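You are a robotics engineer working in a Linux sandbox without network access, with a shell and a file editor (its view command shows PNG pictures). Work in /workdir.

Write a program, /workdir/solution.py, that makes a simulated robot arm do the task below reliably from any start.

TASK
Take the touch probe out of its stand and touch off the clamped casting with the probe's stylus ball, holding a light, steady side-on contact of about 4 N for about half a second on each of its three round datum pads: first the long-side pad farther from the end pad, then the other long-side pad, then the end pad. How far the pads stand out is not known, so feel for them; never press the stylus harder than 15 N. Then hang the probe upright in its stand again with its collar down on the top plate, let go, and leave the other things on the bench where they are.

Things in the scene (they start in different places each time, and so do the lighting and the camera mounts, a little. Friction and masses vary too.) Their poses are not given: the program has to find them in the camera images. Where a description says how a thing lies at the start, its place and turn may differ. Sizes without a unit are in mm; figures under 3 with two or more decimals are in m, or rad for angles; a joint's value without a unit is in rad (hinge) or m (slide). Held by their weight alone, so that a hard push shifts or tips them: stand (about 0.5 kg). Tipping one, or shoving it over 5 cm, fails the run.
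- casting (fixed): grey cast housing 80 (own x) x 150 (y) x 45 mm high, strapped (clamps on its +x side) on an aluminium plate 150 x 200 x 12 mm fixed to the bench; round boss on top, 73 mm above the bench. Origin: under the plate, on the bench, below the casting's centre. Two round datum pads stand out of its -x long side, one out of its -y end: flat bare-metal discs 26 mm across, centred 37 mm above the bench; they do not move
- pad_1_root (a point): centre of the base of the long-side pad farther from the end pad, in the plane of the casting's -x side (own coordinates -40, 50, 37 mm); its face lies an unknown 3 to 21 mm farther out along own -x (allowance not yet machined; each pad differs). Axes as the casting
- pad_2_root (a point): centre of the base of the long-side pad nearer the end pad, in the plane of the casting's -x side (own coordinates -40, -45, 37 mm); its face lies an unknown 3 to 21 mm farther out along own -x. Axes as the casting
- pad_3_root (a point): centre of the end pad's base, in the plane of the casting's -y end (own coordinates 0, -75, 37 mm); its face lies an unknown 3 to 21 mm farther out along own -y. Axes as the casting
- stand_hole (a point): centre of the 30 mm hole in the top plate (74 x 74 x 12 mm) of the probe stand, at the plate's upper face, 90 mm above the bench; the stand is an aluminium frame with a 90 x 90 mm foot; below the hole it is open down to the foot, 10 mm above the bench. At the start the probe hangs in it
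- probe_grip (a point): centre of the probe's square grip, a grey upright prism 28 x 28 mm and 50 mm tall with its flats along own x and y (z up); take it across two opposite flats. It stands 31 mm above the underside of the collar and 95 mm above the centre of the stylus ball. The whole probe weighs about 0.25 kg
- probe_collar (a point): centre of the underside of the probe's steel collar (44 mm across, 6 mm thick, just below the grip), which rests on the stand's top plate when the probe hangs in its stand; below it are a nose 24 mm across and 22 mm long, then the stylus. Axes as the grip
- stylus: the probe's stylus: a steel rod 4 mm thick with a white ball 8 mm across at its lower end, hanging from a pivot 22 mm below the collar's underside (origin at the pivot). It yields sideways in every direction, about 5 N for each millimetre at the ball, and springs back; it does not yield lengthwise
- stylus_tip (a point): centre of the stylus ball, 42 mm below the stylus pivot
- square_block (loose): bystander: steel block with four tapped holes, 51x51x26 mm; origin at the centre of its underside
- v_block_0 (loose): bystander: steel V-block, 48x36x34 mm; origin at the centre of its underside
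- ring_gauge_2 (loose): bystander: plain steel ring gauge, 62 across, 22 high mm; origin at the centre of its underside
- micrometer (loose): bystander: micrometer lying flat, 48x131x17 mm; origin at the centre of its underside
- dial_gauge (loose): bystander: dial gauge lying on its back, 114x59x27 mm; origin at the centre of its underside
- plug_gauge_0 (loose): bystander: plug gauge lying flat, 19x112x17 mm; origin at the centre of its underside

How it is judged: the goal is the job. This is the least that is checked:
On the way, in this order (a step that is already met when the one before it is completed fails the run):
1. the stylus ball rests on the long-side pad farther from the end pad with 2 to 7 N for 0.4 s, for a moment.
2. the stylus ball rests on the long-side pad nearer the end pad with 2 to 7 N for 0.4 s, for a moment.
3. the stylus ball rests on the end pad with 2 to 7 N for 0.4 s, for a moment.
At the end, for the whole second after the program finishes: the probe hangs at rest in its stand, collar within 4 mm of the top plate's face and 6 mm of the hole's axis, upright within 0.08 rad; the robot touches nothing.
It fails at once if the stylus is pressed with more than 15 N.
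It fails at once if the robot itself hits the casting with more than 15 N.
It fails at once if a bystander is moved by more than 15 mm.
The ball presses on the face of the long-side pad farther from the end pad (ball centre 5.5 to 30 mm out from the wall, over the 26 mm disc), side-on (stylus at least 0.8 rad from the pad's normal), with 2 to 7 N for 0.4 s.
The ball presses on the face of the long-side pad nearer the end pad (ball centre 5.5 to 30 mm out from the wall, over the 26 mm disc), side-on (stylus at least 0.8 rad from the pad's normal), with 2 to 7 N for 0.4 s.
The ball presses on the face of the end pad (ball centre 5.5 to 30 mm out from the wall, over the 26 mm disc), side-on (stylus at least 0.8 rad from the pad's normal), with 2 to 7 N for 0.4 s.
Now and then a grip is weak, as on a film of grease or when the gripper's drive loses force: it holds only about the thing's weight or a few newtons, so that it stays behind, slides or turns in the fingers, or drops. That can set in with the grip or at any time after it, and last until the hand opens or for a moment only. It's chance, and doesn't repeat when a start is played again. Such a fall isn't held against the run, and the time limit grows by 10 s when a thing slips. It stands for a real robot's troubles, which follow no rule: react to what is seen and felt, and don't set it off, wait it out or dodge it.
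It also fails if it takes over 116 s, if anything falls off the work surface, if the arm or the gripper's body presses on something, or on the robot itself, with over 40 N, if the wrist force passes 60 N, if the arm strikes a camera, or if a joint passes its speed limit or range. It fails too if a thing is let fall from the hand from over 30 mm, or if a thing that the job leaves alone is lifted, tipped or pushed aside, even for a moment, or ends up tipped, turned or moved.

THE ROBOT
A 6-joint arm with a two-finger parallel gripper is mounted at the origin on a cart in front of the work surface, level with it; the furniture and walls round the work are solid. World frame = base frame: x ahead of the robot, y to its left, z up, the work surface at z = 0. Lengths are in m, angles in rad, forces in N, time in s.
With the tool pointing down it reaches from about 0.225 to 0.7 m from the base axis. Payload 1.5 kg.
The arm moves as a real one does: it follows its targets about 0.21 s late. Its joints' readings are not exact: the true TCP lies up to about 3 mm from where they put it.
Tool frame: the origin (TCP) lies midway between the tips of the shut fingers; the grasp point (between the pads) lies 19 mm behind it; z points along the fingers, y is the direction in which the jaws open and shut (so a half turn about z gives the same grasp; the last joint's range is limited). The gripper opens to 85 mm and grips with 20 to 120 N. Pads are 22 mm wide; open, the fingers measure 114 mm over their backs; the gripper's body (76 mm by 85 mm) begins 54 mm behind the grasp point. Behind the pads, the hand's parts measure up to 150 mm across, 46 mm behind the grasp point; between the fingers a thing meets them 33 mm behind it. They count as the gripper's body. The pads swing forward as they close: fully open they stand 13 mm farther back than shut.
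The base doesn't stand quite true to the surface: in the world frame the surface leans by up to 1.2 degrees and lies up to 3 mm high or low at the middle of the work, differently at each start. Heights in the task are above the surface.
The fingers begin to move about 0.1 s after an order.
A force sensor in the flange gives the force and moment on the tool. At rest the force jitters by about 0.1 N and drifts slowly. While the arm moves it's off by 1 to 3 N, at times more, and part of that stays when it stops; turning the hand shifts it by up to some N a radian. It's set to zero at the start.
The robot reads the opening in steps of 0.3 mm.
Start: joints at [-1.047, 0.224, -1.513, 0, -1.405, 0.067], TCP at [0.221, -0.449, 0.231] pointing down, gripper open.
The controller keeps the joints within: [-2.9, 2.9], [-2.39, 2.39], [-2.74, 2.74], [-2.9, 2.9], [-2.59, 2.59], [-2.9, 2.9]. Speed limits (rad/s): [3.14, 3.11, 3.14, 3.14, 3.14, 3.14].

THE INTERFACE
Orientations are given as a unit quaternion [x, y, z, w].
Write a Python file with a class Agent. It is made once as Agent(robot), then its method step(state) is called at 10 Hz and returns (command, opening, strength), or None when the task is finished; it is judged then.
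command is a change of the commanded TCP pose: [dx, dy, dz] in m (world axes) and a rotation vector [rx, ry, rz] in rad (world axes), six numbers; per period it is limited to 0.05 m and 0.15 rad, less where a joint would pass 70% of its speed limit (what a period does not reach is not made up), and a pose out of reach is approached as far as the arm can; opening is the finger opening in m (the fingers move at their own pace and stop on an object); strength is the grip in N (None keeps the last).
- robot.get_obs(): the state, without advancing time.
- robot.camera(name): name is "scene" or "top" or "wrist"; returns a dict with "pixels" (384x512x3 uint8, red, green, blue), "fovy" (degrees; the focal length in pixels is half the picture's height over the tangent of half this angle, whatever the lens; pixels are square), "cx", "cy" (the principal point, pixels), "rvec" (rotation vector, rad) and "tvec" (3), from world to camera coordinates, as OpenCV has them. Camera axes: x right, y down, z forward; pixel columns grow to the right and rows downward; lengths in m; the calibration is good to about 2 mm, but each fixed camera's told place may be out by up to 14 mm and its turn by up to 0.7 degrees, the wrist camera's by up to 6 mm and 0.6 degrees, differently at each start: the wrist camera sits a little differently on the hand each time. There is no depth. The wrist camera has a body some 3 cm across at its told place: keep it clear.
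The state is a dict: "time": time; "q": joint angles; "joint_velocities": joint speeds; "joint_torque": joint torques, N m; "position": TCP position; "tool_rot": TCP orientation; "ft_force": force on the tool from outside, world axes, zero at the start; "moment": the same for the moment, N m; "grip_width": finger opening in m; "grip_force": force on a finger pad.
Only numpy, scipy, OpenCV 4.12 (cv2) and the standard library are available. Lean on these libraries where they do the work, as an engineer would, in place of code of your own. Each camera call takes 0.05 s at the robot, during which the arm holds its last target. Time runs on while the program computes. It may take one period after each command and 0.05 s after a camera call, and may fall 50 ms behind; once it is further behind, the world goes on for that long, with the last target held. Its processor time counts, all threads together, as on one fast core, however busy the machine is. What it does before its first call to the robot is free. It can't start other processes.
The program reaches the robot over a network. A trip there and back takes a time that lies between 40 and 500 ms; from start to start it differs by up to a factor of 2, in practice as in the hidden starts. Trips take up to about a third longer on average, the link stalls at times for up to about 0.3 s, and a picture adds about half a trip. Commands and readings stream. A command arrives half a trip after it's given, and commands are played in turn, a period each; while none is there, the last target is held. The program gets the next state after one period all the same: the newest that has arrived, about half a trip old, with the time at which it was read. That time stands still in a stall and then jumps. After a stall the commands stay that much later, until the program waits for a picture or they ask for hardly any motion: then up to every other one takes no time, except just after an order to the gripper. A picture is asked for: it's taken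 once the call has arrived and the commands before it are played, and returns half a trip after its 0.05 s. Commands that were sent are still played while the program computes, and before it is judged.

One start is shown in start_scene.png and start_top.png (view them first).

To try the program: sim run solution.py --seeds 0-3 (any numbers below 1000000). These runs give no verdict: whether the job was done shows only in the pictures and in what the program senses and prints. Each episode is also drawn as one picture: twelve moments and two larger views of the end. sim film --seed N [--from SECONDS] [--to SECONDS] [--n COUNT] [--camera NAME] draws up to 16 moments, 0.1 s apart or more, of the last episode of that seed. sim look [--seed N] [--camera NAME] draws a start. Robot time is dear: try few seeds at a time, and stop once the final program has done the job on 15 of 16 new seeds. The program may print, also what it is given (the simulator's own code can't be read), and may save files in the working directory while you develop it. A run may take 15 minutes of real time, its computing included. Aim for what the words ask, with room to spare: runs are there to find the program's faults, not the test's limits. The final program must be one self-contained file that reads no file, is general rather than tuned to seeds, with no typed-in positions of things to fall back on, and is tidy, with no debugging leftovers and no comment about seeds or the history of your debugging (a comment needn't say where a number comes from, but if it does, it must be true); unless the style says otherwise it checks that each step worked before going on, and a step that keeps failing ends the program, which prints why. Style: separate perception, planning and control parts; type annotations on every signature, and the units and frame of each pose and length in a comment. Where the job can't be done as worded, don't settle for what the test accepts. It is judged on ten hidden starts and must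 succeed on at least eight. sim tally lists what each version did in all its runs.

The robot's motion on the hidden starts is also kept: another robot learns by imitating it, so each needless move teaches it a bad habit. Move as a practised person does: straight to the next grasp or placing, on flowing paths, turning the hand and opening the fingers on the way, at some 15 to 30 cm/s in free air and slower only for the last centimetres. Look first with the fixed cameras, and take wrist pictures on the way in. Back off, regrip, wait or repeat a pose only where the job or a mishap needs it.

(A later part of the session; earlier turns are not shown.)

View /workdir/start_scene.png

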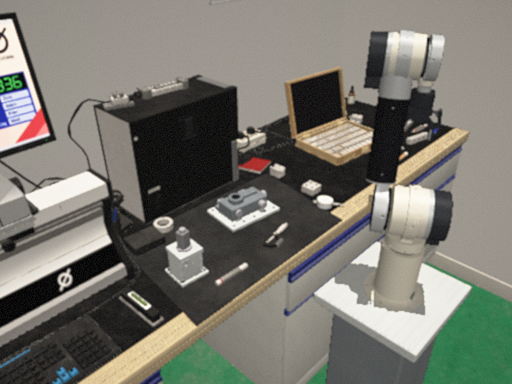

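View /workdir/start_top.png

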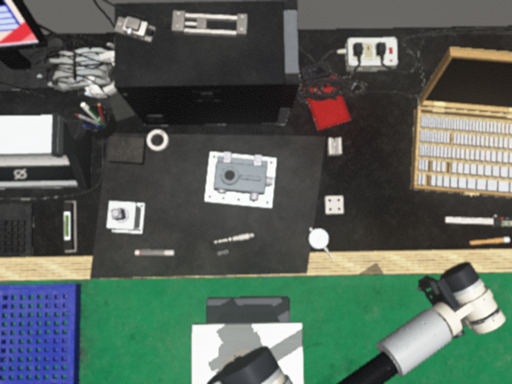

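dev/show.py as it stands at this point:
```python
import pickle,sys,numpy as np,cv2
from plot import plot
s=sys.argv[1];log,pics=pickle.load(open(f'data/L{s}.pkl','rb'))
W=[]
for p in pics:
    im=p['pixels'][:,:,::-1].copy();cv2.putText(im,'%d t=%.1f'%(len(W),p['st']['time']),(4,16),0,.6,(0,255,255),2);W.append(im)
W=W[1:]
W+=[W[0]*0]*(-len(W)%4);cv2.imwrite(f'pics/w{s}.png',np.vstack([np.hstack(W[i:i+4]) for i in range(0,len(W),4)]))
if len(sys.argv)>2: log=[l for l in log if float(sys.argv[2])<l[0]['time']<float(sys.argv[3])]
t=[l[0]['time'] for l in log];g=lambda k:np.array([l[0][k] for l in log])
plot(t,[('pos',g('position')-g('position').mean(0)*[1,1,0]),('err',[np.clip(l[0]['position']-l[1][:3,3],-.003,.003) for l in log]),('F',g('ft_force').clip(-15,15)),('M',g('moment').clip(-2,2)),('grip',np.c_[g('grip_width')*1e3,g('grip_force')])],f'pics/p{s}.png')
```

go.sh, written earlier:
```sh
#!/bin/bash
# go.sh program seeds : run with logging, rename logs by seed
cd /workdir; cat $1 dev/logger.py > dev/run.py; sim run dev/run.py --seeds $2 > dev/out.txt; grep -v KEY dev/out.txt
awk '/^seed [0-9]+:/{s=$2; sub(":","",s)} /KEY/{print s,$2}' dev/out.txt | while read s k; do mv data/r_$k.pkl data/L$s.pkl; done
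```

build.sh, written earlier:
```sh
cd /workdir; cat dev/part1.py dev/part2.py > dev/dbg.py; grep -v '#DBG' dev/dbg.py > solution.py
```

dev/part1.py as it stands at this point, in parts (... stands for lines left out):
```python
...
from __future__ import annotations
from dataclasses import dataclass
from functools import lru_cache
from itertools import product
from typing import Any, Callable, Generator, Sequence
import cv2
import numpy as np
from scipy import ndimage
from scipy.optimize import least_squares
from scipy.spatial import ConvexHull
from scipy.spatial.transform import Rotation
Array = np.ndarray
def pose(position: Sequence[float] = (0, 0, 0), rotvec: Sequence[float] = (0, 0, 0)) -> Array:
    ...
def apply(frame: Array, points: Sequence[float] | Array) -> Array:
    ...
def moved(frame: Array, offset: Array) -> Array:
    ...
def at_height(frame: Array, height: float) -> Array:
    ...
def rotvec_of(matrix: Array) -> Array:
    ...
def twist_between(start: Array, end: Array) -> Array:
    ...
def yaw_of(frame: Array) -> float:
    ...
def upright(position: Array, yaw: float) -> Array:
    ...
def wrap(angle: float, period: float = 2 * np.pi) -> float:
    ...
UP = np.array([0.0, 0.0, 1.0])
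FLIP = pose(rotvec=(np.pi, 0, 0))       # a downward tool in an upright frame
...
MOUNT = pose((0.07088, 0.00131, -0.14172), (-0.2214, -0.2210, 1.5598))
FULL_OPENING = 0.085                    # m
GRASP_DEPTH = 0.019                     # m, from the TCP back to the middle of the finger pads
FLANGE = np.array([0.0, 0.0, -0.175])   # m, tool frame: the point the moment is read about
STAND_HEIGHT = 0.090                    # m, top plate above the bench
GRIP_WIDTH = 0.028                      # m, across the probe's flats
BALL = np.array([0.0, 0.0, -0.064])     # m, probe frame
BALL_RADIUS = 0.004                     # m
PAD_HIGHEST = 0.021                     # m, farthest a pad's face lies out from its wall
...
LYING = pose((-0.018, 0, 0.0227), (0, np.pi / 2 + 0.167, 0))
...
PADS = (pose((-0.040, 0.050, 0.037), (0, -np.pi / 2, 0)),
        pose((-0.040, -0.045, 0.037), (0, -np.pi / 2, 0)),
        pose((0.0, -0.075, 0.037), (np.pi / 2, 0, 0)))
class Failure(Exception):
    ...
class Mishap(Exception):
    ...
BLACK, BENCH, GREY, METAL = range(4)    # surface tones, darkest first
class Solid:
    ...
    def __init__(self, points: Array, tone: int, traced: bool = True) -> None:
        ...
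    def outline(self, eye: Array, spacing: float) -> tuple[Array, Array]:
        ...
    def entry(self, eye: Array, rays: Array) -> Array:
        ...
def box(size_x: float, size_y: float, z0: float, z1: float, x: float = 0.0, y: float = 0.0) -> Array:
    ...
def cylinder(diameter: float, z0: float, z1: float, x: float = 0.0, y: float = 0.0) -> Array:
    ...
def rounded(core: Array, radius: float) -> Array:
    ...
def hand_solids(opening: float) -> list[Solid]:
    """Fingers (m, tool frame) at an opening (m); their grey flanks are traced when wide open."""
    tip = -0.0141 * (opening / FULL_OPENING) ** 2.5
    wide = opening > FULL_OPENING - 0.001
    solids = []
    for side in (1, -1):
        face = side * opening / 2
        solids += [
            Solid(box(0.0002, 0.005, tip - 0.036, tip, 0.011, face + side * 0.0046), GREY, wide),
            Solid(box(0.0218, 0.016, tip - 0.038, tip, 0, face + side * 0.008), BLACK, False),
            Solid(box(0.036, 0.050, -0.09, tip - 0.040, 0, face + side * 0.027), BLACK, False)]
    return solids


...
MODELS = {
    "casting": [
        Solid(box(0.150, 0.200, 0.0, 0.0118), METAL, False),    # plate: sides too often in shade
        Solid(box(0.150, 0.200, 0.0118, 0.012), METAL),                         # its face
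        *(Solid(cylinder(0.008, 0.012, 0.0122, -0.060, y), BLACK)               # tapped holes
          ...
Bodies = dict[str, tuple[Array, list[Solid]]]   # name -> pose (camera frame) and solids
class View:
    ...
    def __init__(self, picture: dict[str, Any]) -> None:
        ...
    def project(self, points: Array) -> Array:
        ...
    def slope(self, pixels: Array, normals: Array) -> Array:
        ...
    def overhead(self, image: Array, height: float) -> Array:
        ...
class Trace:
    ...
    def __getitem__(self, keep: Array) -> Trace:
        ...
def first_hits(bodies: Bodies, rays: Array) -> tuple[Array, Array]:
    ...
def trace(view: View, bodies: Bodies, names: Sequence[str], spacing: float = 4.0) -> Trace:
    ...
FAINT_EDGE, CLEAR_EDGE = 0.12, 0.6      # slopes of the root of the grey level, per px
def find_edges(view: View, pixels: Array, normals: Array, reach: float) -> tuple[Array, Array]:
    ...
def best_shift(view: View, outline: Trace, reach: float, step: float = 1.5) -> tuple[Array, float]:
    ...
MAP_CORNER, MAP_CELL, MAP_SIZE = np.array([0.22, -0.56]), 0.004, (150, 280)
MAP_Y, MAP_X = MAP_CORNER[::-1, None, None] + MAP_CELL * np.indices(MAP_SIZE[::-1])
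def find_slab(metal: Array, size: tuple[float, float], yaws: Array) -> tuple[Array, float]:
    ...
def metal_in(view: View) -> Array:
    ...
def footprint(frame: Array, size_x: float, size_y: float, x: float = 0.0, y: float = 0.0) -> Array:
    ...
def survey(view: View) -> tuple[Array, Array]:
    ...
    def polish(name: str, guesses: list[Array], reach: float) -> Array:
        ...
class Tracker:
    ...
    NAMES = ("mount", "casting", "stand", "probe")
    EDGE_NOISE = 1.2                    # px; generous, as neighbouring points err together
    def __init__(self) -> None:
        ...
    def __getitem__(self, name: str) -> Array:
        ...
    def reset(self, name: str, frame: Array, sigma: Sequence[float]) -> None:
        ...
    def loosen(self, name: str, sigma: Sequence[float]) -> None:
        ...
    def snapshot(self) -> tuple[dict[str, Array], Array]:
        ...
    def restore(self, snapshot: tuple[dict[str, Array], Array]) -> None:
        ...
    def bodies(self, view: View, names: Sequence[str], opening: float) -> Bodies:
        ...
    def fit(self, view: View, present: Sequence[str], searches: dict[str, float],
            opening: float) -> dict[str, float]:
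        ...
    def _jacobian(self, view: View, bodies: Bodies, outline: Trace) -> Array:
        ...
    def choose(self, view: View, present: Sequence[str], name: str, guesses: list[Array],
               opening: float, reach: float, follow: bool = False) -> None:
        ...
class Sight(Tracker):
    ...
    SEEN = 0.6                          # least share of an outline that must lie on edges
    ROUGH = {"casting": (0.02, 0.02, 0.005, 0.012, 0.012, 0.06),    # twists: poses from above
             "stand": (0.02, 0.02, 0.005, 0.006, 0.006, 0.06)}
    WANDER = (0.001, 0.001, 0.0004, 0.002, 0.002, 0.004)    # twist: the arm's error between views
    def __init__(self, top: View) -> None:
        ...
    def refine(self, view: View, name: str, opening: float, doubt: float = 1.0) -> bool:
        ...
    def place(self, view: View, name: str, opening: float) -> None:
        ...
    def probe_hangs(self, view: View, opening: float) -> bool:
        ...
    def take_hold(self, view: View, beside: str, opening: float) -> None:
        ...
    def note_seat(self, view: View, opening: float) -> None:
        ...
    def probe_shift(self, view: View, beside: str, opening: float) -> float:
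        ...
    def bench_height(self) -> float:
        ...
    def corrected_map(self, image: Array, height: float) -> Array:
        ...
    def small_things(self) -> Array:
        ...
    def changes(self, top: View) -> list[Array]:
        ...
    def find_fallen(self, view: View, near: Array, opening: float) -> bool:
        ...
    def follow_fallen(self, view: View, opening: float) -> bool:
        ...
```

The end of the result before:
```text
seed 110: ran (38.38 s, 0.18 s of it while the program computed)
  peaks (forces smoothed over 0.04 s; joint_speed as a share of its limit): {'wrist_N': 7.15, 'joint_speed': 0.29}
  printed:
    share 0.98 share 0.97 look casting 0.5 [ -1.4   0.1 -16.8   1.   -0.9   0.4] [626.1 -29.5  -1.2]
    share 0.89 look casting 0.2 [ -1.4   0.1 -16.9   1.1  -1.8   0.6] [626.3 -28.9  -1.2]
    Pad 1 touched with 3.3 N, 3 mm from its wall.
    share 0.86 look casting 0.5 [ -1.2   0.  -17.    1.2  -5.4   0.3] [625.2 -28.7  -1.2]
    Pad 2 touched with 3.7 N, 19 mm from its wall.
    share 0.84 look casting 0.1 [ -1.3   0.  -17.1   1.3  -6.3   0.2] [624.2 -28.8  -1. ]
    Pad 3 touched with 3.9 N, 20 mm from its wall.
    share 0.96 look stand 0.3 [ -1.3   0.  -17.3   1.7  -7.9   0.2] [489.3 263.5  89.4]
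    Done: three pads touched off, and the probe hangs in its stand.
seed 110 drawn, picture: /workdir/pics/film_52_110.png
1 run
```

```bash
cd /workdir && cat > dev/soft.py <<'E'

_press=Arm.press
def _p(self,d,r,b):
    out=yield from _press(self,d,r,b)
    self.n=getattr(self,'n',0)+1
    if self.n in (1,4): raise Mishap("the probe gives way in the fingers")
    return out
Arm.press=_p
E
cat dev/dbg.py dev/soft.py > dev/b.py; dev/go.sh dev/b.py 110 | cut -c1-200
```

```text
seed 110: ran (86.54 s, 0.25 s of it while the program computed)
  peaks (forces smoothed over 0.04 s; joint_speed as a share of its limit): {'wrist_N': 14.14, 'joint_speed': 0.29}
  printed:
    share 0.97 6.5 s: the grip has gone weak.
    share 0.97 look stand 0.2 [ -1.4   0.  -16.7   0.2  -3.4   0.4] [490.3 264.1  89.2]
    share 1.0 share 0.93 look casting 0.5 [ -1.4   0.1 -16.4   2.1  -1.8   0.3] [626.3 -29.2  -1.6]
    share 0.9 look casting 0.2 [ -1.3   0.1 -16.4   2.5  -2.2   0.5] [626.4 -28.8  -1.6]
    26.0 s: the probe gives way in the fingers.
    share 0.85 look casting 0.1 [ -1.2   0.1 -16.4   2.8  -2.9   0.7] [626.4 -28.8  -1.6]
    share 0.97 look stand 0.1 [ -1.3   0.1 -16.5   3.5  -3.6   0.8] [489.5 264.   89. ]
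    share 0.97 share 0.95 look casting 0.4 [ -0.9   0.1 -16.5   1.6   2.5   0. ] [626.5 -29.   -1.9]
    share 0.92 look casting 0.2 [ -0.8   0.1 -16.6   1.8   1.   -0. ] [626.5 -28.7  -1.8]
    Pad 1 touched with 3.6 N, 3 mm from its wall.
    share 0.87 look casting 0.1 [ -0.8   0.1 -16.6   2.    0.1  -0.1] [625.5 -28.5  -1.8]
    Pad 2 touched with 3.6 N, 20 mm from its wall.
    share 0.9 look casting 0.1 [ -0.9   0.1 -16.7   2.    0.8  -0.3] [624.4 -28.5  -1.6]
    58.2 s: the probe gives way in the fingers.
    share 0.87 look casting 0.1 [ -0.8   0.1 -16.6   2.4  -0.1  -0.4] [624.4 -28.5  -1.6]
    share 0.98 look stand 0.0 [ -0.9   0.1 -16.7   3.1   0.   -0.5] [488.5 263.5  88.7]
    share 0.96 share 0.78 look casting 0.2 [ -0.6   0.1 -16.3   2.8   2.4   0.4] [624.5 -29.2  -1.4]
    share 0.9 look casting 0.2 [ -0.7   0.1 -16.4   2.8   3.3   0.5] [624.6 -28.7  -1.3]
    Pad 3 touched with 3.9 N, 19 mm from its wall.
    share 0.97 look stand 0.2 [ -0.7   0.1 -16.4   3.1   2.    0.6] [487.8 263.   88.5]
    Done: three pads touched off, and the probe hangs in its stand.
seed 110 drawn, picture: /workdir/pics/film_53_110.png
1 run
```

```bash
cd /workdir && md5sum solution.py && sim run solution.py --seeds 112-115 | grep -v drawn | tee dev/g1.txt
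```

```text
61dab9593e9928e875f8966dd7d8544a  solution.py
seed 112: ran (41.43 s, 0.35 s of it while the program computed)
  peaks (forces smoothed over 0.04 s; joint_speed as a share of its limit): {'wrist_N': 13.15, 'joint_speed': 0.24}
  printed:
    Pad 1 touched with 3.6 N, 12 mm from its wall.
    Pad 2 touched with 3.6 N, 9 mm from its wall.
    Pad 3 touched with 3.6 N, 20 mm from its wall.
    Done: three pads touched off, and the probe hangs in its stand.
seed 113: ran (34.27 s, 0.22 s of it while the program computed)
  peaks (forces smoothed over 0.04 s; joint_speed as a share of its limit): {'wrist_N': 12.69, 'joint_speed': 0.43}
  printed:
    Pad 1 touched with 3.5 N, 11 mm from its wall.
    Pad 2 touched with 3.3 N, 21 mm from its wall.
    Pad 3 touched with 3.4 N, 14 mm from its wall.
    Done: three pads touched off, and the probe hangs in its stand.
seed 114: ran (35.78 s, 0.21 s of it while the program computed)
  peaks (forces smoothed over 0.04 s; joint_speed as a share of its limit): {'wrist_N': 12.37, 'joint_speed': 0.26}
  printed:
    Pad 1 touched with 3.3 N, 17 mm from its wall.
    Pad 2 touched with 3.5 N, 21 mm from its wall.
    Pad 3 touched with 3.7 N, 5 mm from its wall.
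    Done: three pads touched off, and the probe hangs in its stand.
seed 115: ran (40.19 s, 1.22 s of it while the program computed)
  peaks (forces smoothed over 0.04 s; joint_speed as a share of its limit): {'wrist_N': 13.8, 'joint_speed': 0.39}
  printed:
    Pad 1 touched with 3.7 N, 15 mm from its wall.
    Pad 2 touched with 3.6 N, 19 mm from its wall.
    Pad 3 touched with 3.6 N, 5 mm from its wall.
    35.1 s: the collar did not come to rest on the stand.
    Done: three pads touched off, and the probe hangs in its stand.
4 run
```

```bash
cd /workdir && sim film --seed 115 --from 28 --to 40 --n 16 --camera wrist
```

```text
picture: /workdir/pics/part_1_115.png
```

View /workdir/pics/part_1_115.png

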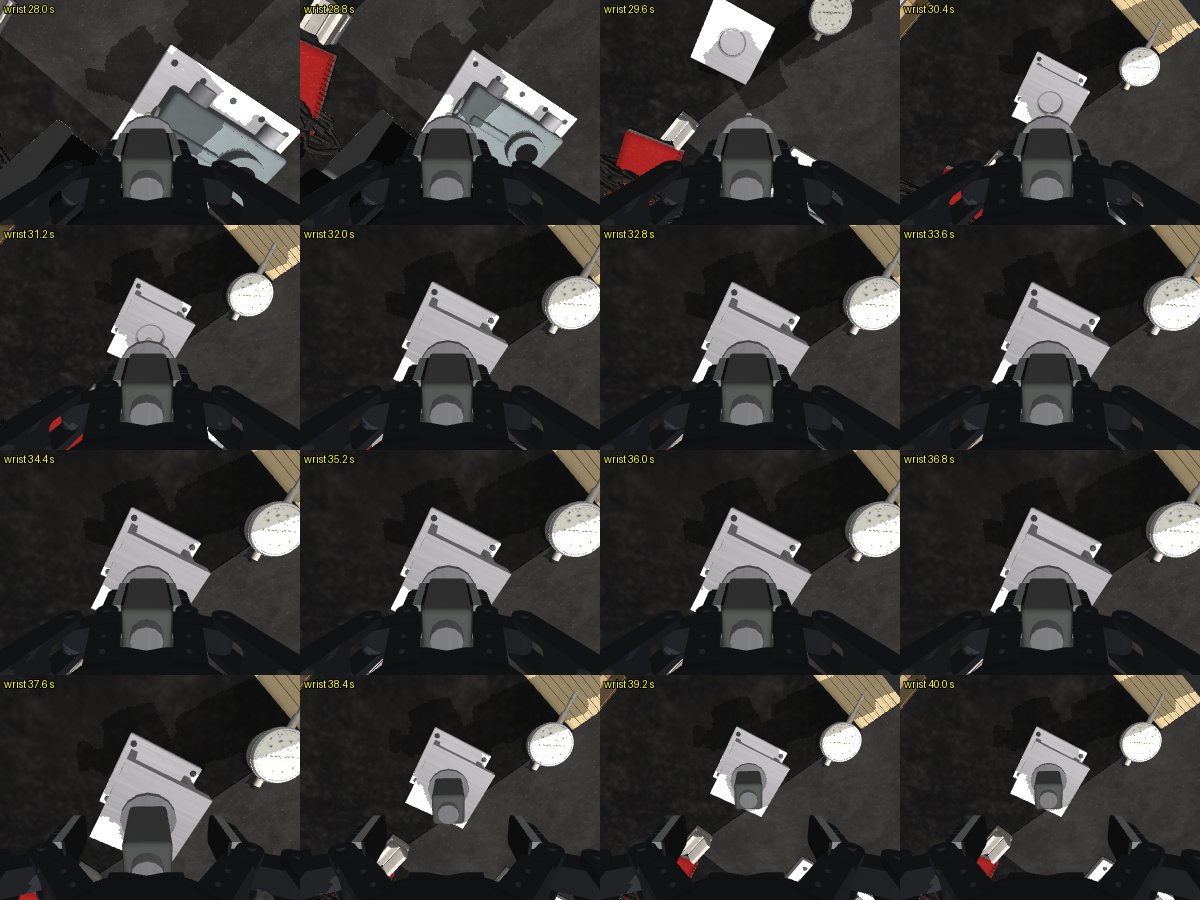

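```bash
cd /workdir && dev/go.sh dev/dbg.py 115 | cut -c1-200; python3 dev/show.py 115
```

View /workdir/pics/w115.png

```text
seed 115: ran (35.97 s, 1.2 s of it while the program computed)
  peaks (forces smoothed over 0.04 s; joint_speed as a share of its limit): {'wrist_N': 13.75, 'joint_speed': 0.39}
  printed:
    share 0.56 share 0.62 look casting 0.7 [ -1.1  -0.1 -16.7  -0.6 -12.   -0.9] [629.3  23.8  -9.1]
    share 0.63 look casting 0.6 [ -1.3  -0.1 -17.2  -1.3 -14.5  -1. ] [629.6  24.7  -8.9]
    Pad 1 touched with 3.5 N, 20 mm from its wall.
    share 0.65 look casting 0.1 [ -1.3  -0.1 -17.3  -1.6 -15.5  -1.2] [629.1  24.9  -8.9]
    Pad 2 touched with 3.7 N, 19 mm from its wall.
    share 0.62 look casting 0.2 [ -1.5  -0.2 -17.4  -2.1 -14.3  -1.5] [628.3  24.8  -9. ]
    Pad 3 touched with 3.6 N, 5 mm from its wall.
    share 0.66 look stand 0.4 [ -1.6  -0.1 -18.1  -2.2 -14.8  -1.6] [ 508.3 -281.    81.8]
    Done: three pads touched off, and the probe hangs in its stand.
seed 115 drawn, picture: /workdir/pics/film_58_115.png
1 run
```

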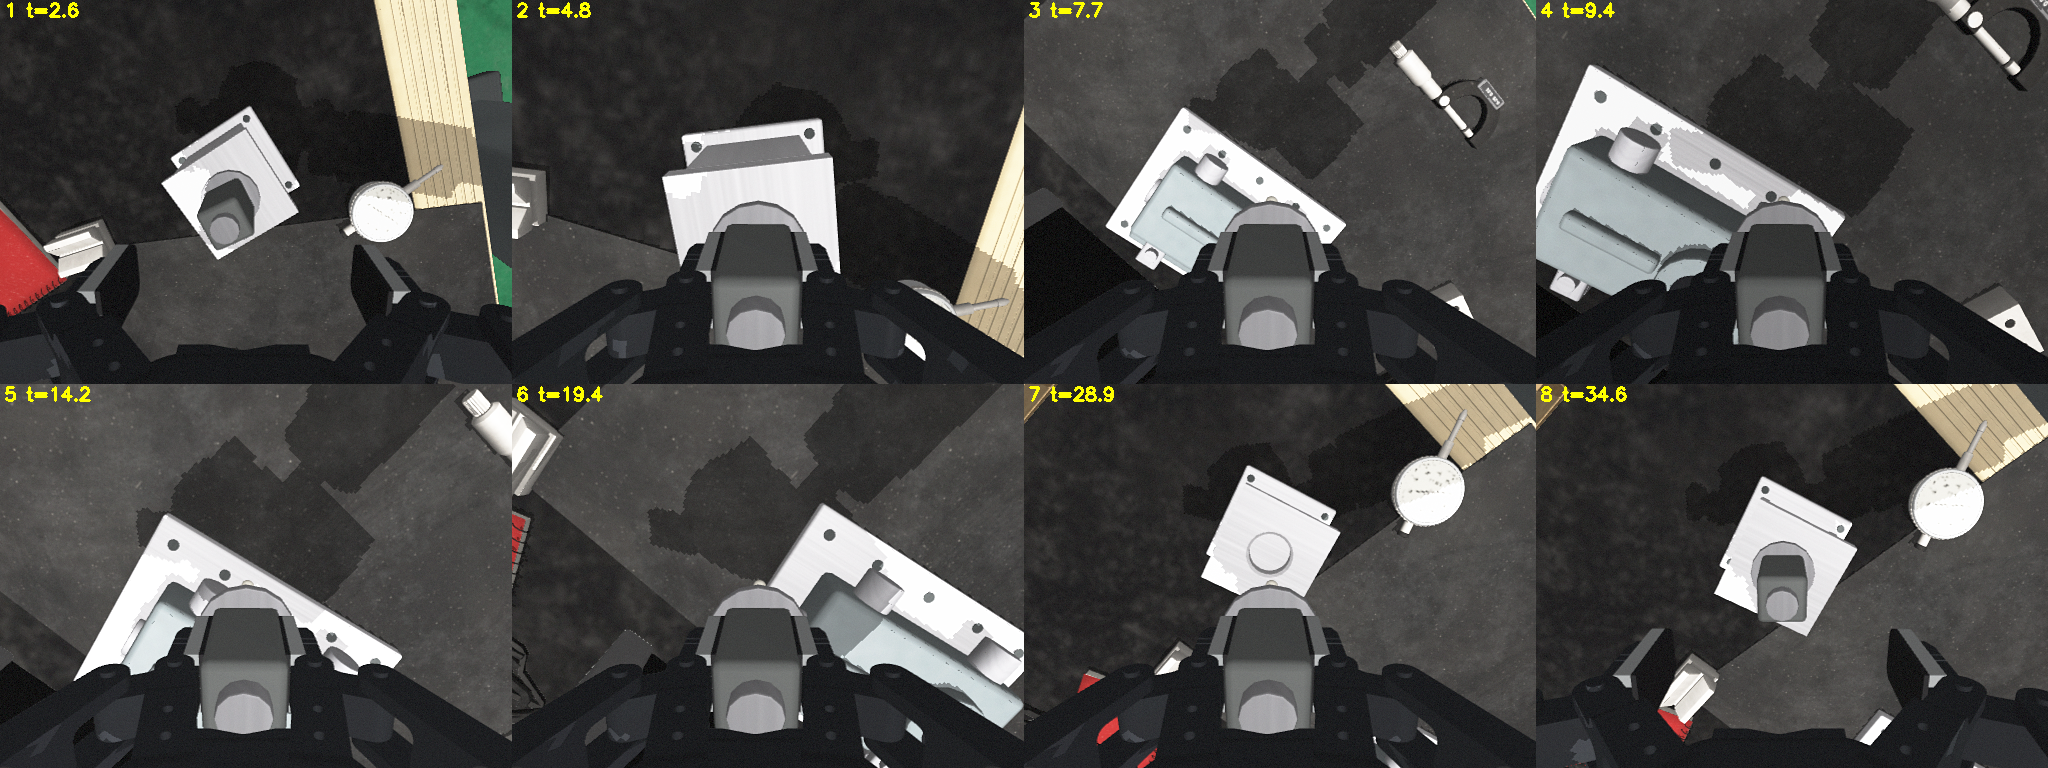

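```bash
cd /workdir && cat > dev/t16.py <<'E'
from dbg import *
import pickle,sys
np.set_printoptions(suppress=True,precision=4,linewidth=250)
ims=[]
for sd in (115,110,25,23):
    log,P=pickle.load(open(f'data/L{sd}.pkl','rb'));V=[View(p) for p in P]
    S=Sight(V[0]);S.probe_hangs(V[1],.085);S.take_hold(V[2],'stand',.0271)
    v=V[2];o=trace(v,S.bodies(v,['stand','probe'],.0271),['probe']);off,f=find_edges(v,o.pixels,o.normals,1.5)
    print(sd,twist_between(np.eye(4),S['mount']),(MOUNT@S['mount'])[:3,3],v.focal,v.centre)
    im=cv2.resize((255*(v.pixels/255.)**.5).astype(np.uint8)[:,:,::-1],None,fx=3,fy=3,interpolation=cv2.INTER_CUBIC)
    for p,k in zip(o.pixels,f): cv2.circle(im,tuple(np.round(p*3+1).astype(int)),2,(0,255,0) if k else (0,0,255),-1)
    cam=np.linalg.inv(MOUNT@S['mount'])
    for x,z,c in ((.0375,-.073,(255,0,0)),(.03,-.073,(255,255,0)),(.015,-.052,(255,0,255))):
        q=v.project(apply(cam,[(x,-.03,z),(x,.03,z)]))*3+1;cv2.line(im,tuple(q[0].astype(int)),tuple(q[1].astype(int)),c,1)
    ims.append(im[500:,500:1040])
cv2.imwrite('pics/a.png',np.hstack(ims))
E
python3 dev/t16.py
```

View /workdir/pics/a.png

```text
share 0.57 115 [ 0.0007  0.001  -0.0003 -0.0069 -0.0006  0.002 ] [ 0.07    0.002  -0.1423] 375.30543745156075 [249.2668 195.3665]
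share 0.97 110 [-0.0007 -0.0049  0.0023 -0.0008  0.0064  0.0002] [ 0.0749  0.0006 -0.1381] 375.30543745156075 [249.2668 195.3665]
share 0.93 25 [ 0.0041 -0.0037  0.0002 -0.0015 -0.0006  0.0043] [ 0.0743  0.0054 -0.1405] 375.30543745156075 [249.2668 195.3665]
share 0.96 23 [-0.0003 -0.002   0.0004  0.0002 -0.0016 -0.0035] [ 0.0727  0.001  -0.1408] 375.30543745156075 [249.2668 195.3665]
```

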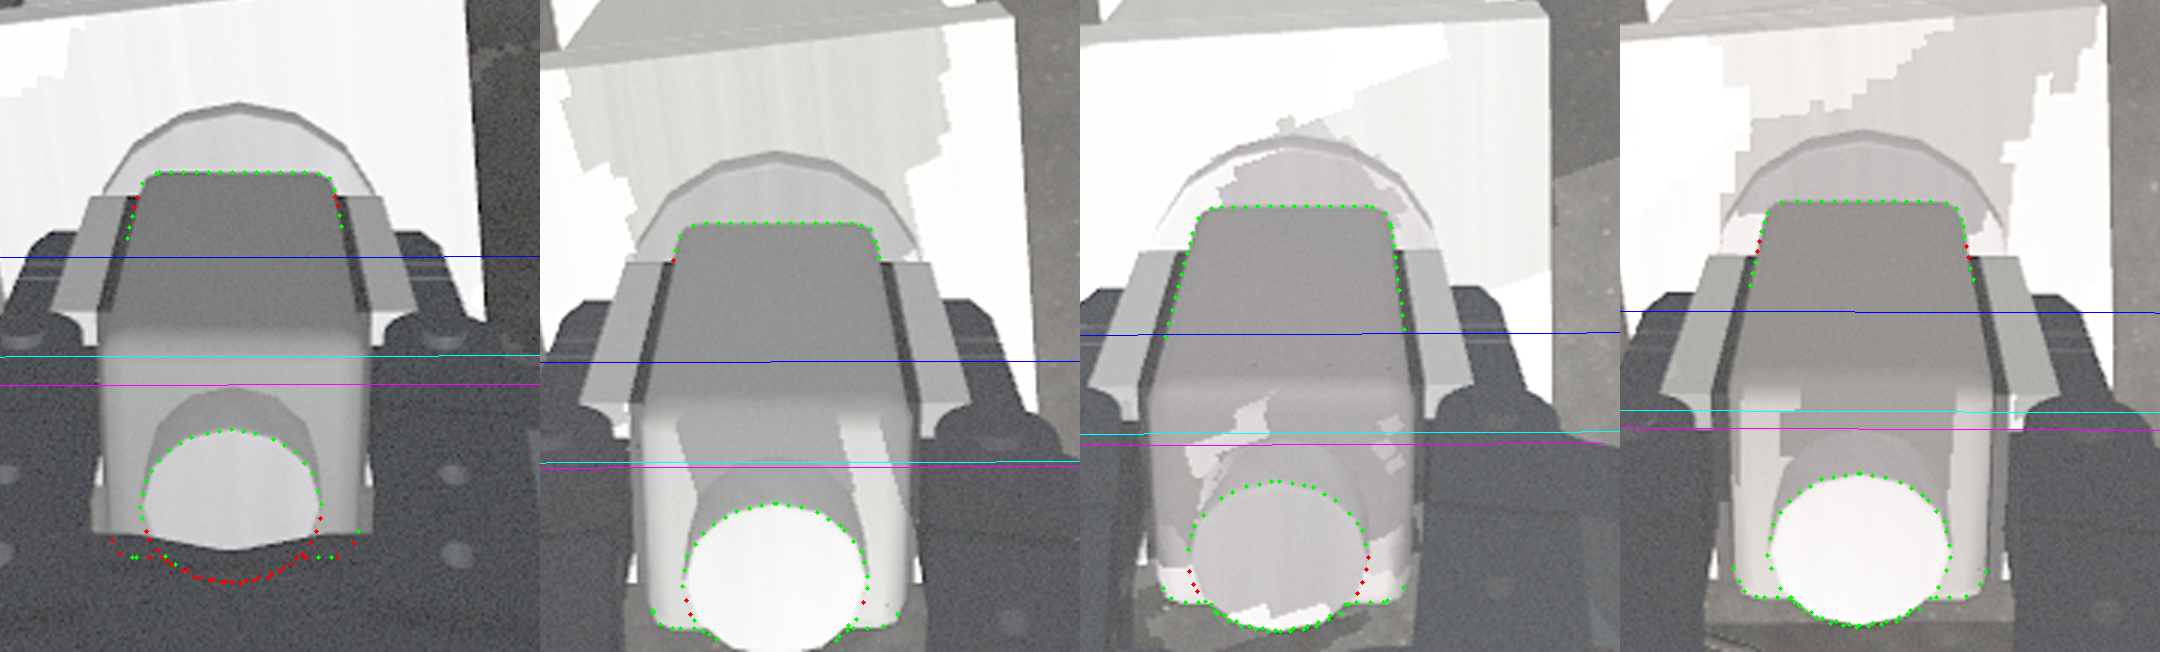

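```bash
cd /workdir && python3 - <<'E'
def sub(path, pairs):
    s=open(path).read()
    for a,b in pairs:
        assert s.count(a)==1,(s.count(a),a)
        s=s.replace(a,b)
    open(path,'w').write(s)
sub('dev/part1.py',[
('''    """Fingers (m, tool frame) at an opening (m); their grey flanks are traced when wide open."""''',
'''    """The hand (m, tool frame) at an opening (m); the fingers' flanks are traced when wide open."""'''),
('''    solids = []
''','''    solids = [Solid(box(0.078, 0.085, -0.16, -0.103), BLACK, False)]        # body
'''),
])
E
sh dev/build.sh; sed -i 's/^    for x,z,c in .*/    for x,z,c in ((.039,-.103,(255,0,0)),):/' dev/t16.py; python3 dev/t16.py
cat > dev/t17.py <<'E'
from dbg import *
import pickle,sys
np.set_printoptions(suppress=True,precision=1,linewidth=250)
for sd in list(range(4,26))+[110,115]:
    log,P=pickle.load(open(f'data/L{sd}.pkl','rb'));V=[View(p) for p in P]
    try:
        S=Sight(V[0]);ok=S.probe_hangs(V[1],.085);print(sd,ok,(MOUNT@S['mount'])[:3,3]*1e3,end=' ');S.take_hold(V[2],'stand',.0271)
        S.probe_shift(V[3],'casting',.0271);print()
    except Exception as e: print(sd,e)
E
python3 dev/t17.py
```

View /workdir/pics/a.png

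```text
share 0.9 115 [ 0.0007  0.001  -0.0002 -0.0067 -0.0007  0.0024] [ 0.07    0.002  -0.1422] 375.30543745156075 [249.2668 195.3665]
share 0.97 110 [-0.0007 -0.0049  0.0023 -0.0008  0.0064  0.0002] [ 0.0749  0.0006 -0.1381] 375.30543745156075 [249.2668 195.3665]
share 0.93 25 [ 0.0041 -0.0037  0.0002 -0.0015 -0.0006  0.0043] [ 0.0743  0.0054 -0.1405] 375.30543745156075 [249.2668 195.3665]
share 0.95 23 [-0.0003 -0.002   0.0004  0.0002 -0.0015 -0.0034] [ 0.0727  0.001  -0.1407] 375.30543745156075 [249.2668 195.3665]
4 True [  70.2    1.9 -144.8] share 0.98 share 0.88 
5 True [  67.2   -0.1 -142.3] share 0.98 share 0.31 
6 True [  71.    -0.2 -141. ] share 0.97 share 0.82 
7 True [  70.8    3.7 -140. ] share 0.98 share 0.83 
8 True [  72.6    3.8 -139.6] share 1.0 share 0.94 
9 True [  71.7   -0.7 -139.1] share 0.91 share 0.76 
10 True [  74.7    5.6 -143.8] share 1.0 share 0.9 
11 True [  76.1   -0.4 -142.5] share 0.97 share 0.99 
12 True [  69.7    1.3 -139.4] share 0.98 share 0.88 
13 True [  71.7   -1.  -138.7] share 0.95 share 0.79 
14 True [  74.4   -0.6 -139.5] share 1.0 share 0.79 
15 True [  69.7    6.5 -139.1] share 0.98 share 0.85 
16 True [  74.7    2.8 -141.5] share 0.83 share 0.63 
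17 True [  67.4    2.4 -141.4] share 1.0 share 0.95 
18 True [  74.5    0.1 -137.3] share 0.98 share 0.9 
19 True [  72.6    5.2 -142.1] share 0.97 share 0.89 
20 True [  71.1    0.6 -138.7] share 0.94 share 0.98 
21 True [  69.6    2.6 -139.6] share 1.0 share 0.81 
22 True [  73.8    1.2 -142.7] share 0.99 share 0.7 
23 True [  72.5    1.2 -140.6] share 0.95 share 0.88 
24 True [  67.1    5.5 -142.7] share 1.0 share 0.45 
25 True [  74.2    5.3 -140.5] share 0.93 share 0.84 
110 True [  74.9    0.7 -138. ] share 0.97 share 0.67 
115 True [  69.9    2.1 -142.3] share 0.9 share 0.78
```

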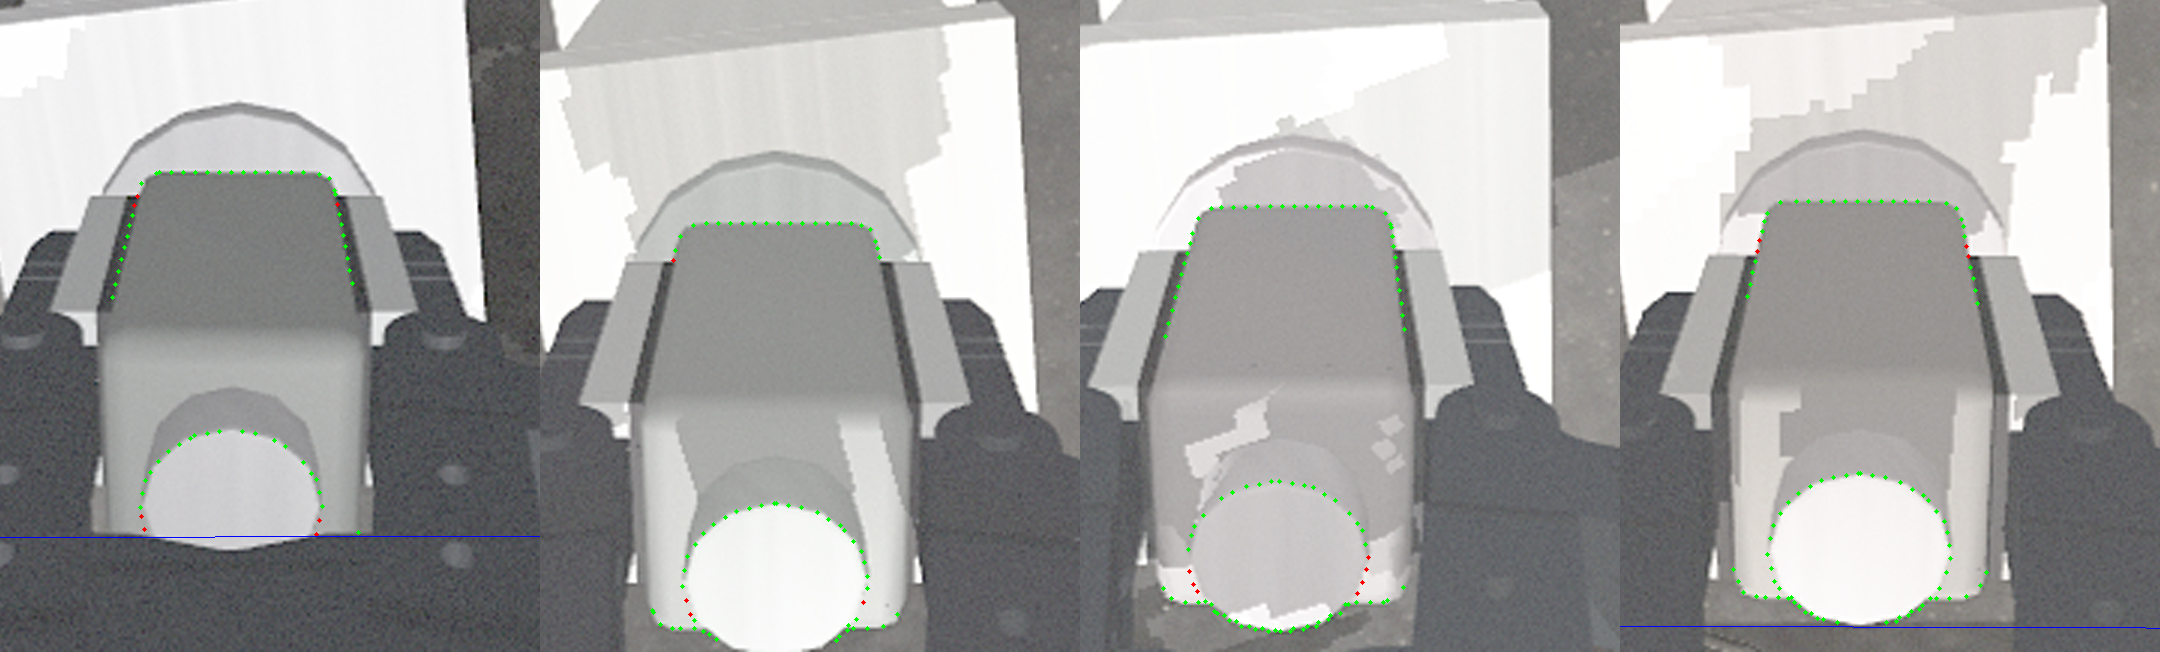

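```bash
cd /workdir && md5sum solution.py && sim run solution.py --seeds 116-119 | grep -v drawn | tee dev/g1.txt
```

```bash
cd /workdir && sim run solution.py --seeds 120-123 | grep -v drawn | tee dev/g2.txt
```

```text
65874da681b8d3273bbc50906831ae69  solution.py
seed 116: ran (34.98 s, 0.19 s of it while the program computed)
  peaks (forces smoothed over 0.04 s; joint_speed as a share of its limit): {'wrist_N': 10.18, 'joint_speed': 0.25}
  printed:
    Pad 1 touched with 3.4 N, 17 mm from its wall.
    Pad 2 touched with 3.5 N, 14 mm from its wall.
    Pad 3 touched with 4.4 N, 21 mm from its wall.
    Done: three pads touched off, and the probe hangs in its stand.
seed 117: ran (44.36 s, 0.2 s of it while the program computed)
  peaks (forces smoothed over 0.04 s; joint_speed as a share of its limit): {'wrist_N': 11.49, 'joint_speed': 0.39}
  printed:
    5.2 s: the grip has gone weak.
    Pad 1 touched with 3.7 N, 21 mm from its wall.
    Pad 2 touched with 3.6 N, 9 mm from its wall.
    Pad 3 touched with 3.7 N, 16 mm from its wall.
    Done: three pads touched off, and the probe hangs in its stand.
seed 118: ran (47.38 s, 0.18 s of it while the program computed)
  peaks (forces smoothed over 0.04 s; joint_speed as a share of its limit): {'wrist_N': 10.69, 'joint_speed': 0.27}
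  printed:
    8.4 s: the grip has gone weak.
    Pad 1 touched with 3.9 N, 4 mm from its wall.
    Pad 2 touched with 3.8 N, 7 mm from its wall.
    Pad 3 touched with 3.6 N, 16 mm from its wall.
    Done: three pads touched off, and the probe hangs in its stand.
seed 119: ran (38.41 s, 0.19 s of it while the program computed)
  peaks (forces smoothed over 0.04 s; joint_speed as a share of its limit): {'wrist_N': 10.91, 'joint_speed': 0.29}
  printed:
    Pad 1 touched with 4.2 N, 12 mm from its wall.
    Pad 2 touched with 4.0 N, 14 mm from its wall.
    Pad 3 touched with 3.4 N, 13 mm from its wall.
    Done: three pads touched off, and the probe hangs in its stand.
4 run
```

```text
seed 120: ran (47.03 s, 0.21 s of it while the program computed)
  peaks (forces smoothed over 0.04 s; joint_speed as a share of its limit): {'wrist_N': 12.23, 'joint_speed': 0.25}
  printed:
    Pad 1 touched with 3.7 N, 7 mm from its wall.
    Pad 2 touched with 3.7 N, 9 mm from its wall.
    Pad 3 touched with 4.4 N, 8 mm from its wall.
    Done: three pads touched off, and the probe hangs in its stand.
seed 121: ran (39.73 s, 0.22 s of it while the program computed)
  peaks (forces smoothed over 0.04 s; joint_speed as a share of its limit): {'wrist_N': 10.9, 'joint_speed': 0.4}
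  printed:
    Pad 1 touched with 3.6 N, 10 mm from its wall.
    Pad 2 touched with 3.5 N, 9 mm from its wall.
    Pad 3 touched with 4.0 N, 13 mm from its wall.
    Done: three pads touched off, and the probe hangs in its stand.
seed 122: ran (43.18 s, 0.19 s of it while the program computed)
  peaks (forces smoothed over 0.04 s; joint_speed as a share of its limit): {'wrist_N': 11.73, 'joint_speed': 0.3}
  printed:
    Pad 1 touched with 3.6 N, 14 mm from its wall.
    Pad 2 touched with 3.7 N, 10 mm from its wall.
    Pad 3 touched with 4.1 N, 4 mm from its wall.
    Done: three pads touched off, and the probe hangs in its stand.
seed 123: ran (34.62 s, 0.22 s of it while the program computed)
  peaks (forces smoothed over 0.04 s; joint_speed as a share of its limit): {'wrist_N': 12.12, 'joint_speed': 0.43}
  printed:
    Pad 1 touched with 3.6 N, 19 mm from its wall.
    Pad 2 touched with 3.7 N, 9 mm from its wall.
    Pad 3 touched with 3.6 N, 13 mm from its wall.
    Done: three pads touched off, and the probe hangs in its stand.
4 run
```

```bash
cd /workdir && sim run solution.py --seeds 124-127 | grep -v drawn | tee dev/g3.txt
```

```bash
cd /workdir && sim run solution.py --seeds 128-131 | grep -v drawn | tee dev/g4.txt; sim tally | tail -14
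```

```text
seed 124: ran (37.83 s, 0.19 s of it while the program computed)
  peaks (forces smoothed over 0.04 s; joint_speed as a share of its limit): {'wrist_N': 14.22, 'joint_speed': 0.25}
  printed:
    Pad 1 touched with 3.8 N, 10 mm from its wall.
    Pad 2 touched with 3.7 N, 16 mm from its wall.
    Pad 3 touched with 3.7 N, 18 mm from its wall.
    Done: three pads touched off, and the probe hangs in its stand.
seed 125: ran (34.29 s, 0.2 s of it while the program computed)
  peaks (forces smoothed over 0.04 s; joint_speed as a share of its limit): {'wrist_N': 11.82, 'joint_speed': 0.38}
  printed:
    Pad 1 touched with 3.7 N, 8 mm from its wall.
    Pad 2 touched with 3.7 N, 21 mm from its wall.
    Pad 3 touched with 3.6 N, 17 mm from its wall.
    Done: three pads touched off, and the probe hangs in its stand.
seed 126: ran (40.48 s, 0.19 s of it while the program computed)
  peaks (forces smoothed over 0.04 s; joint_speed as a share of its limit): {'wrist_N': 10.77, 'joint_speed': 0.32}
  printed:
    Pad 1 touched with 3.6 N, 19 mm from its wall.
    Pad 2 touched with 3.6 N, 12 mm from its wall.
    Pad 3 touched with 3.5 N, 9 mm from its wall.
    Done: three pads touched off, and the probe hangs in its stand.
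seed 127: ran (36.65 s, 0.17 s of it while the program computed)
  peaks (forces smoothed over 0.04 s; joint_speed as a share of its limit): {'wrist_N': 12.69, 'joint_speed': 0.25}
  printed:
    Pad 1 touched with 3.3 N, 11 mm from its wall.
    Pad 2 touched with 3.6 N, 20 mm from its wall.
    Pad 3 touched with 3.9 N, 11 mm from its wall.
    Done: three pads touched off, and the probe hangs in its stand.
4 run
```

```text
seed 128: ran (35.13 s, 0.19 s of it while the program computed)
  peaks (forces smoothed over 0.04 s; joint_speed as a share of its limit): {'wrist_N': 15.73, 'joint_speed': 0.26}
  printed:
    Pad 1 touched with 3.5 N, 21 mm from its wall.
    Pad 2 touched with 3.5 N, 19 mm from its wall.
    Pad 3 touched with 4.1 N, 5 mm from its wall.
    Done: three pads touched off, and the probe hangs in its stand.
seed 129: ran (32.57 s, 0.2 s of it while the program computed)
  peaks (forces smoothed over 0.04 s; joint_speed as a share of its limit): {'wrist_N': 15.32, 'joint_speed': 0.43}
  printed:
    Pad 1 touched with 3.5 N, 21 mm from its wall.
    Pad 2 touched with 3.7 N, 21 mm from its wall.
    Pad 3 touched with 3.8 N, 5 mm from its wall.
    Done: three pads touched off, and the probe hangs in its stand.
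seed 130: ran (40.49 s, 0.22 s of it while the program computed)
  peaks (forces smoothed over 0.04 s; joint_speed as a share of its limit): {'wrist_N': 12.11, 'joint_speed': 0.27}
  printed:
    Pad 1 touched with 3.5 N, 6 mm from its wall.
    Pad 2 touched with 3.5 N, 7 mm from its wall.
    Pad 3 touched with 3.6 N, 11 mm from its wall.
    Done: three pads touched off, and the probe hangs in its stand.
seed 131: ran (43.62 s, 0.21 s of it while the program computed)
  peaks (forces smoothed over 0.04 s; joint_speed as a share of its limit): {'wrist_N': 13.98, 'joint_speed': 0.25}
  printed:
    Pad 1 touched with 4.2 N, 14 mm from its wall.
    Pad 2 touched with 3.7 N, 10 mm from its wall.
    Pad 3 touched with 3.9 N, 8 mm from its wall.
    Done: three pads touched off, and the probe hangs in its stand.
4 run
versions 1-8: 30 runs
version 9, dev/run.py: 2 runs, on seeds 20-21; peak wrist force 59 N, highest fall 67 mm, largest shift of a thing to be left alone 28 mm
version 10, dev/run.py: 2 runs, on seeds 22-23; peak wrist force 13 N, highest fall 106 mm, largest shift of a thing to be left alone 0 mm
version 11, dev/run.py: 1 runs, on seeds 22; peak wrist force 14 N, highest fall 106 mm, largest shift of a thing to be left alone 0 mm
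version 12, dev/run.py: 2 runs, on seeds 22,24; peak wrist force 61 N, highest fall 117 mm, largest shift of a thing to be left alone 0 mm
version 13, dev/run.py: 2 runs, on seeds 24-25; peak wrist force 38 N, highest fall 103 mm, largest shift of a thing to be left alone 11 mm
version 14, solution.py: 4 runs, on seeds 100-103; peak wrist force 17 N, highest fall 0 mm, largest shift of a thing to be left alone 0 mm
version 15, solution.py: 8 runs, on seeds 104-111; peak wrist force 16 N, highest fall 0 mm, largest shift of a thing to be left alone 0 mm
version 16, dev/run.py: 1 runs, on seeds 110; peak wrist force 7 N, highest fall 0 mm, largest shift of a thing to be left alone 0 mm
version 17, dev/run.py: 1 runs, on seeds 110; peak wrist force 14 N, highest fall 0 mm, largest shift of a thing to be left alone 0 mm
version 18, solution.py: 4 runs, on seeds 112-115; peak wrist force 14 N, highest fall 0 mm, largest shift of a thing to be left alone 0 mm
version 19, dev/run.py: 1 runs, on seeds 115; peak wrist force 14 N, highest fall 0 mm, largest shift of a thing to be left alone 0 mm
version 20, solution.py as it stands: 16 runs, on seeds 116-131; peak wrist force 16 N, highest fall 0 mm, largest shift of a thing to be left alone 0 mm
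```

```bash
cd /workdir && python3 - <<'E'
import cv2,glob,numpy as np,os
ims=[]
for s in range(116,132):
    f=max(glob.glob(f'pics/film_*_{s}.png'),key=os.path.getmtime);im=cv2.imread(f)[675:]
    im=cv2.resize(im,None,fx=.42,fy=.42,interpolation=cv2.INTER_AREA);cv2.putText(im,str(s),(5,180),0,.7,(0,255,255),2);ims.append(im)
cv2.imwrite('pics/a.png',np.vstack([np.hstack(ims[i:i+4]) for i in range(0,16,4)]))
E
md5sum solution.py; awk 'length>102' solution.py | wc -l; grep -n -i "seed\|debug\|DBG\|open(" solution.py; cat dev/g[1-4].txt | grep -o "with [0-9.]* N" | sort | sed -n '1p;$p'
```

View /workdir/pics/a.png

```text
65874da681b8d3273bbc50906831ae69  solution.py
0
with 3.3 N
with 4.4 N
```

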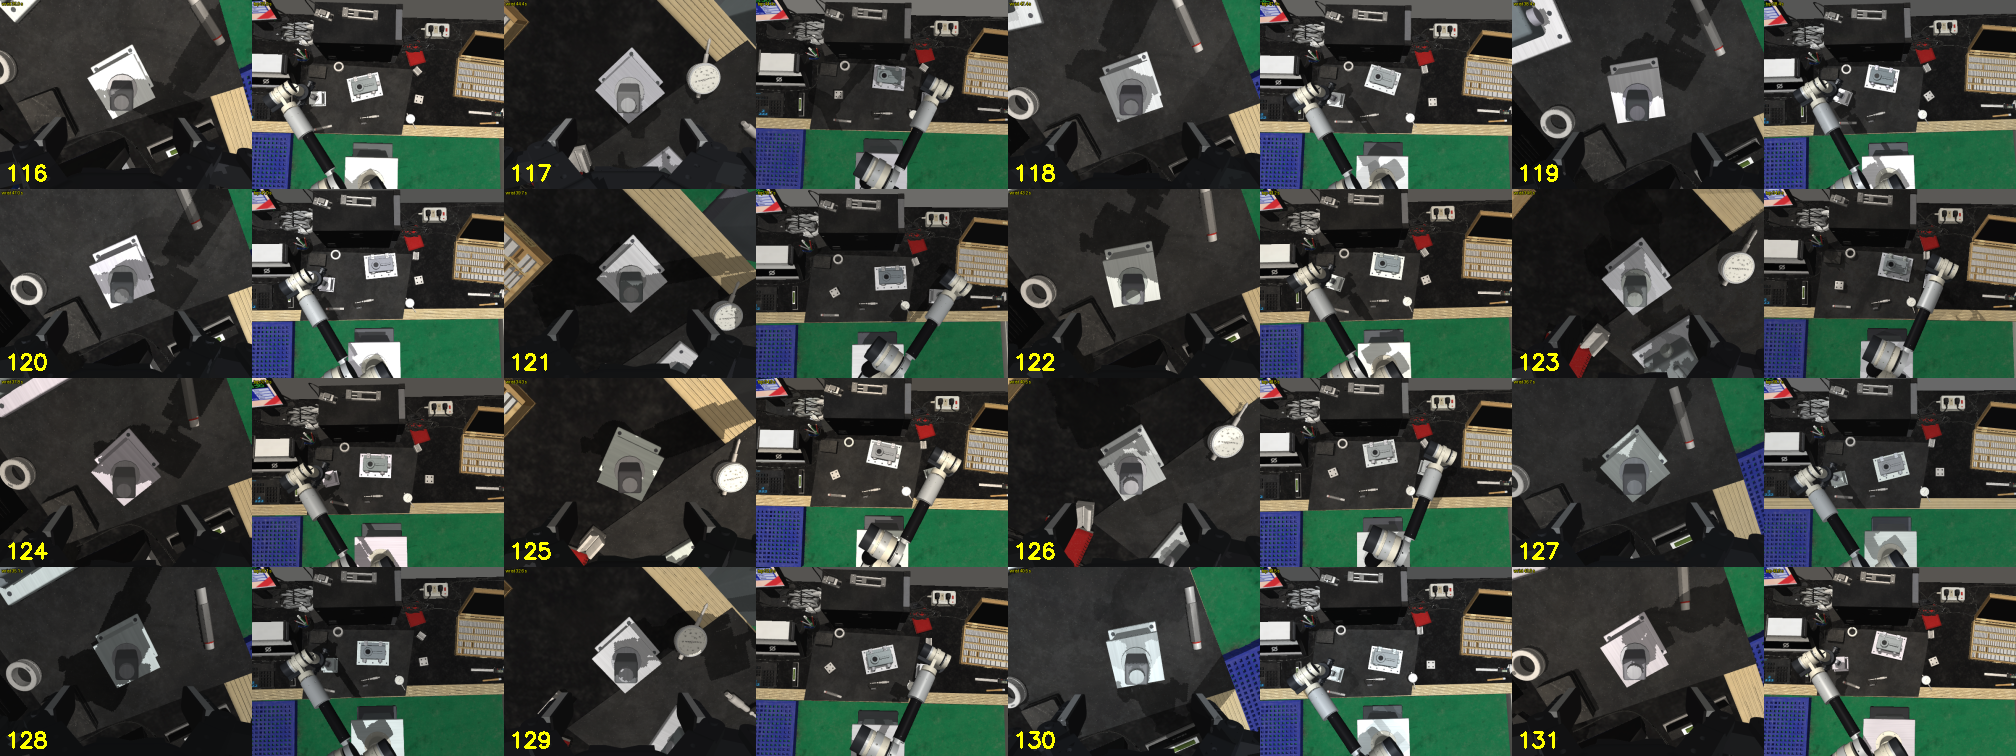

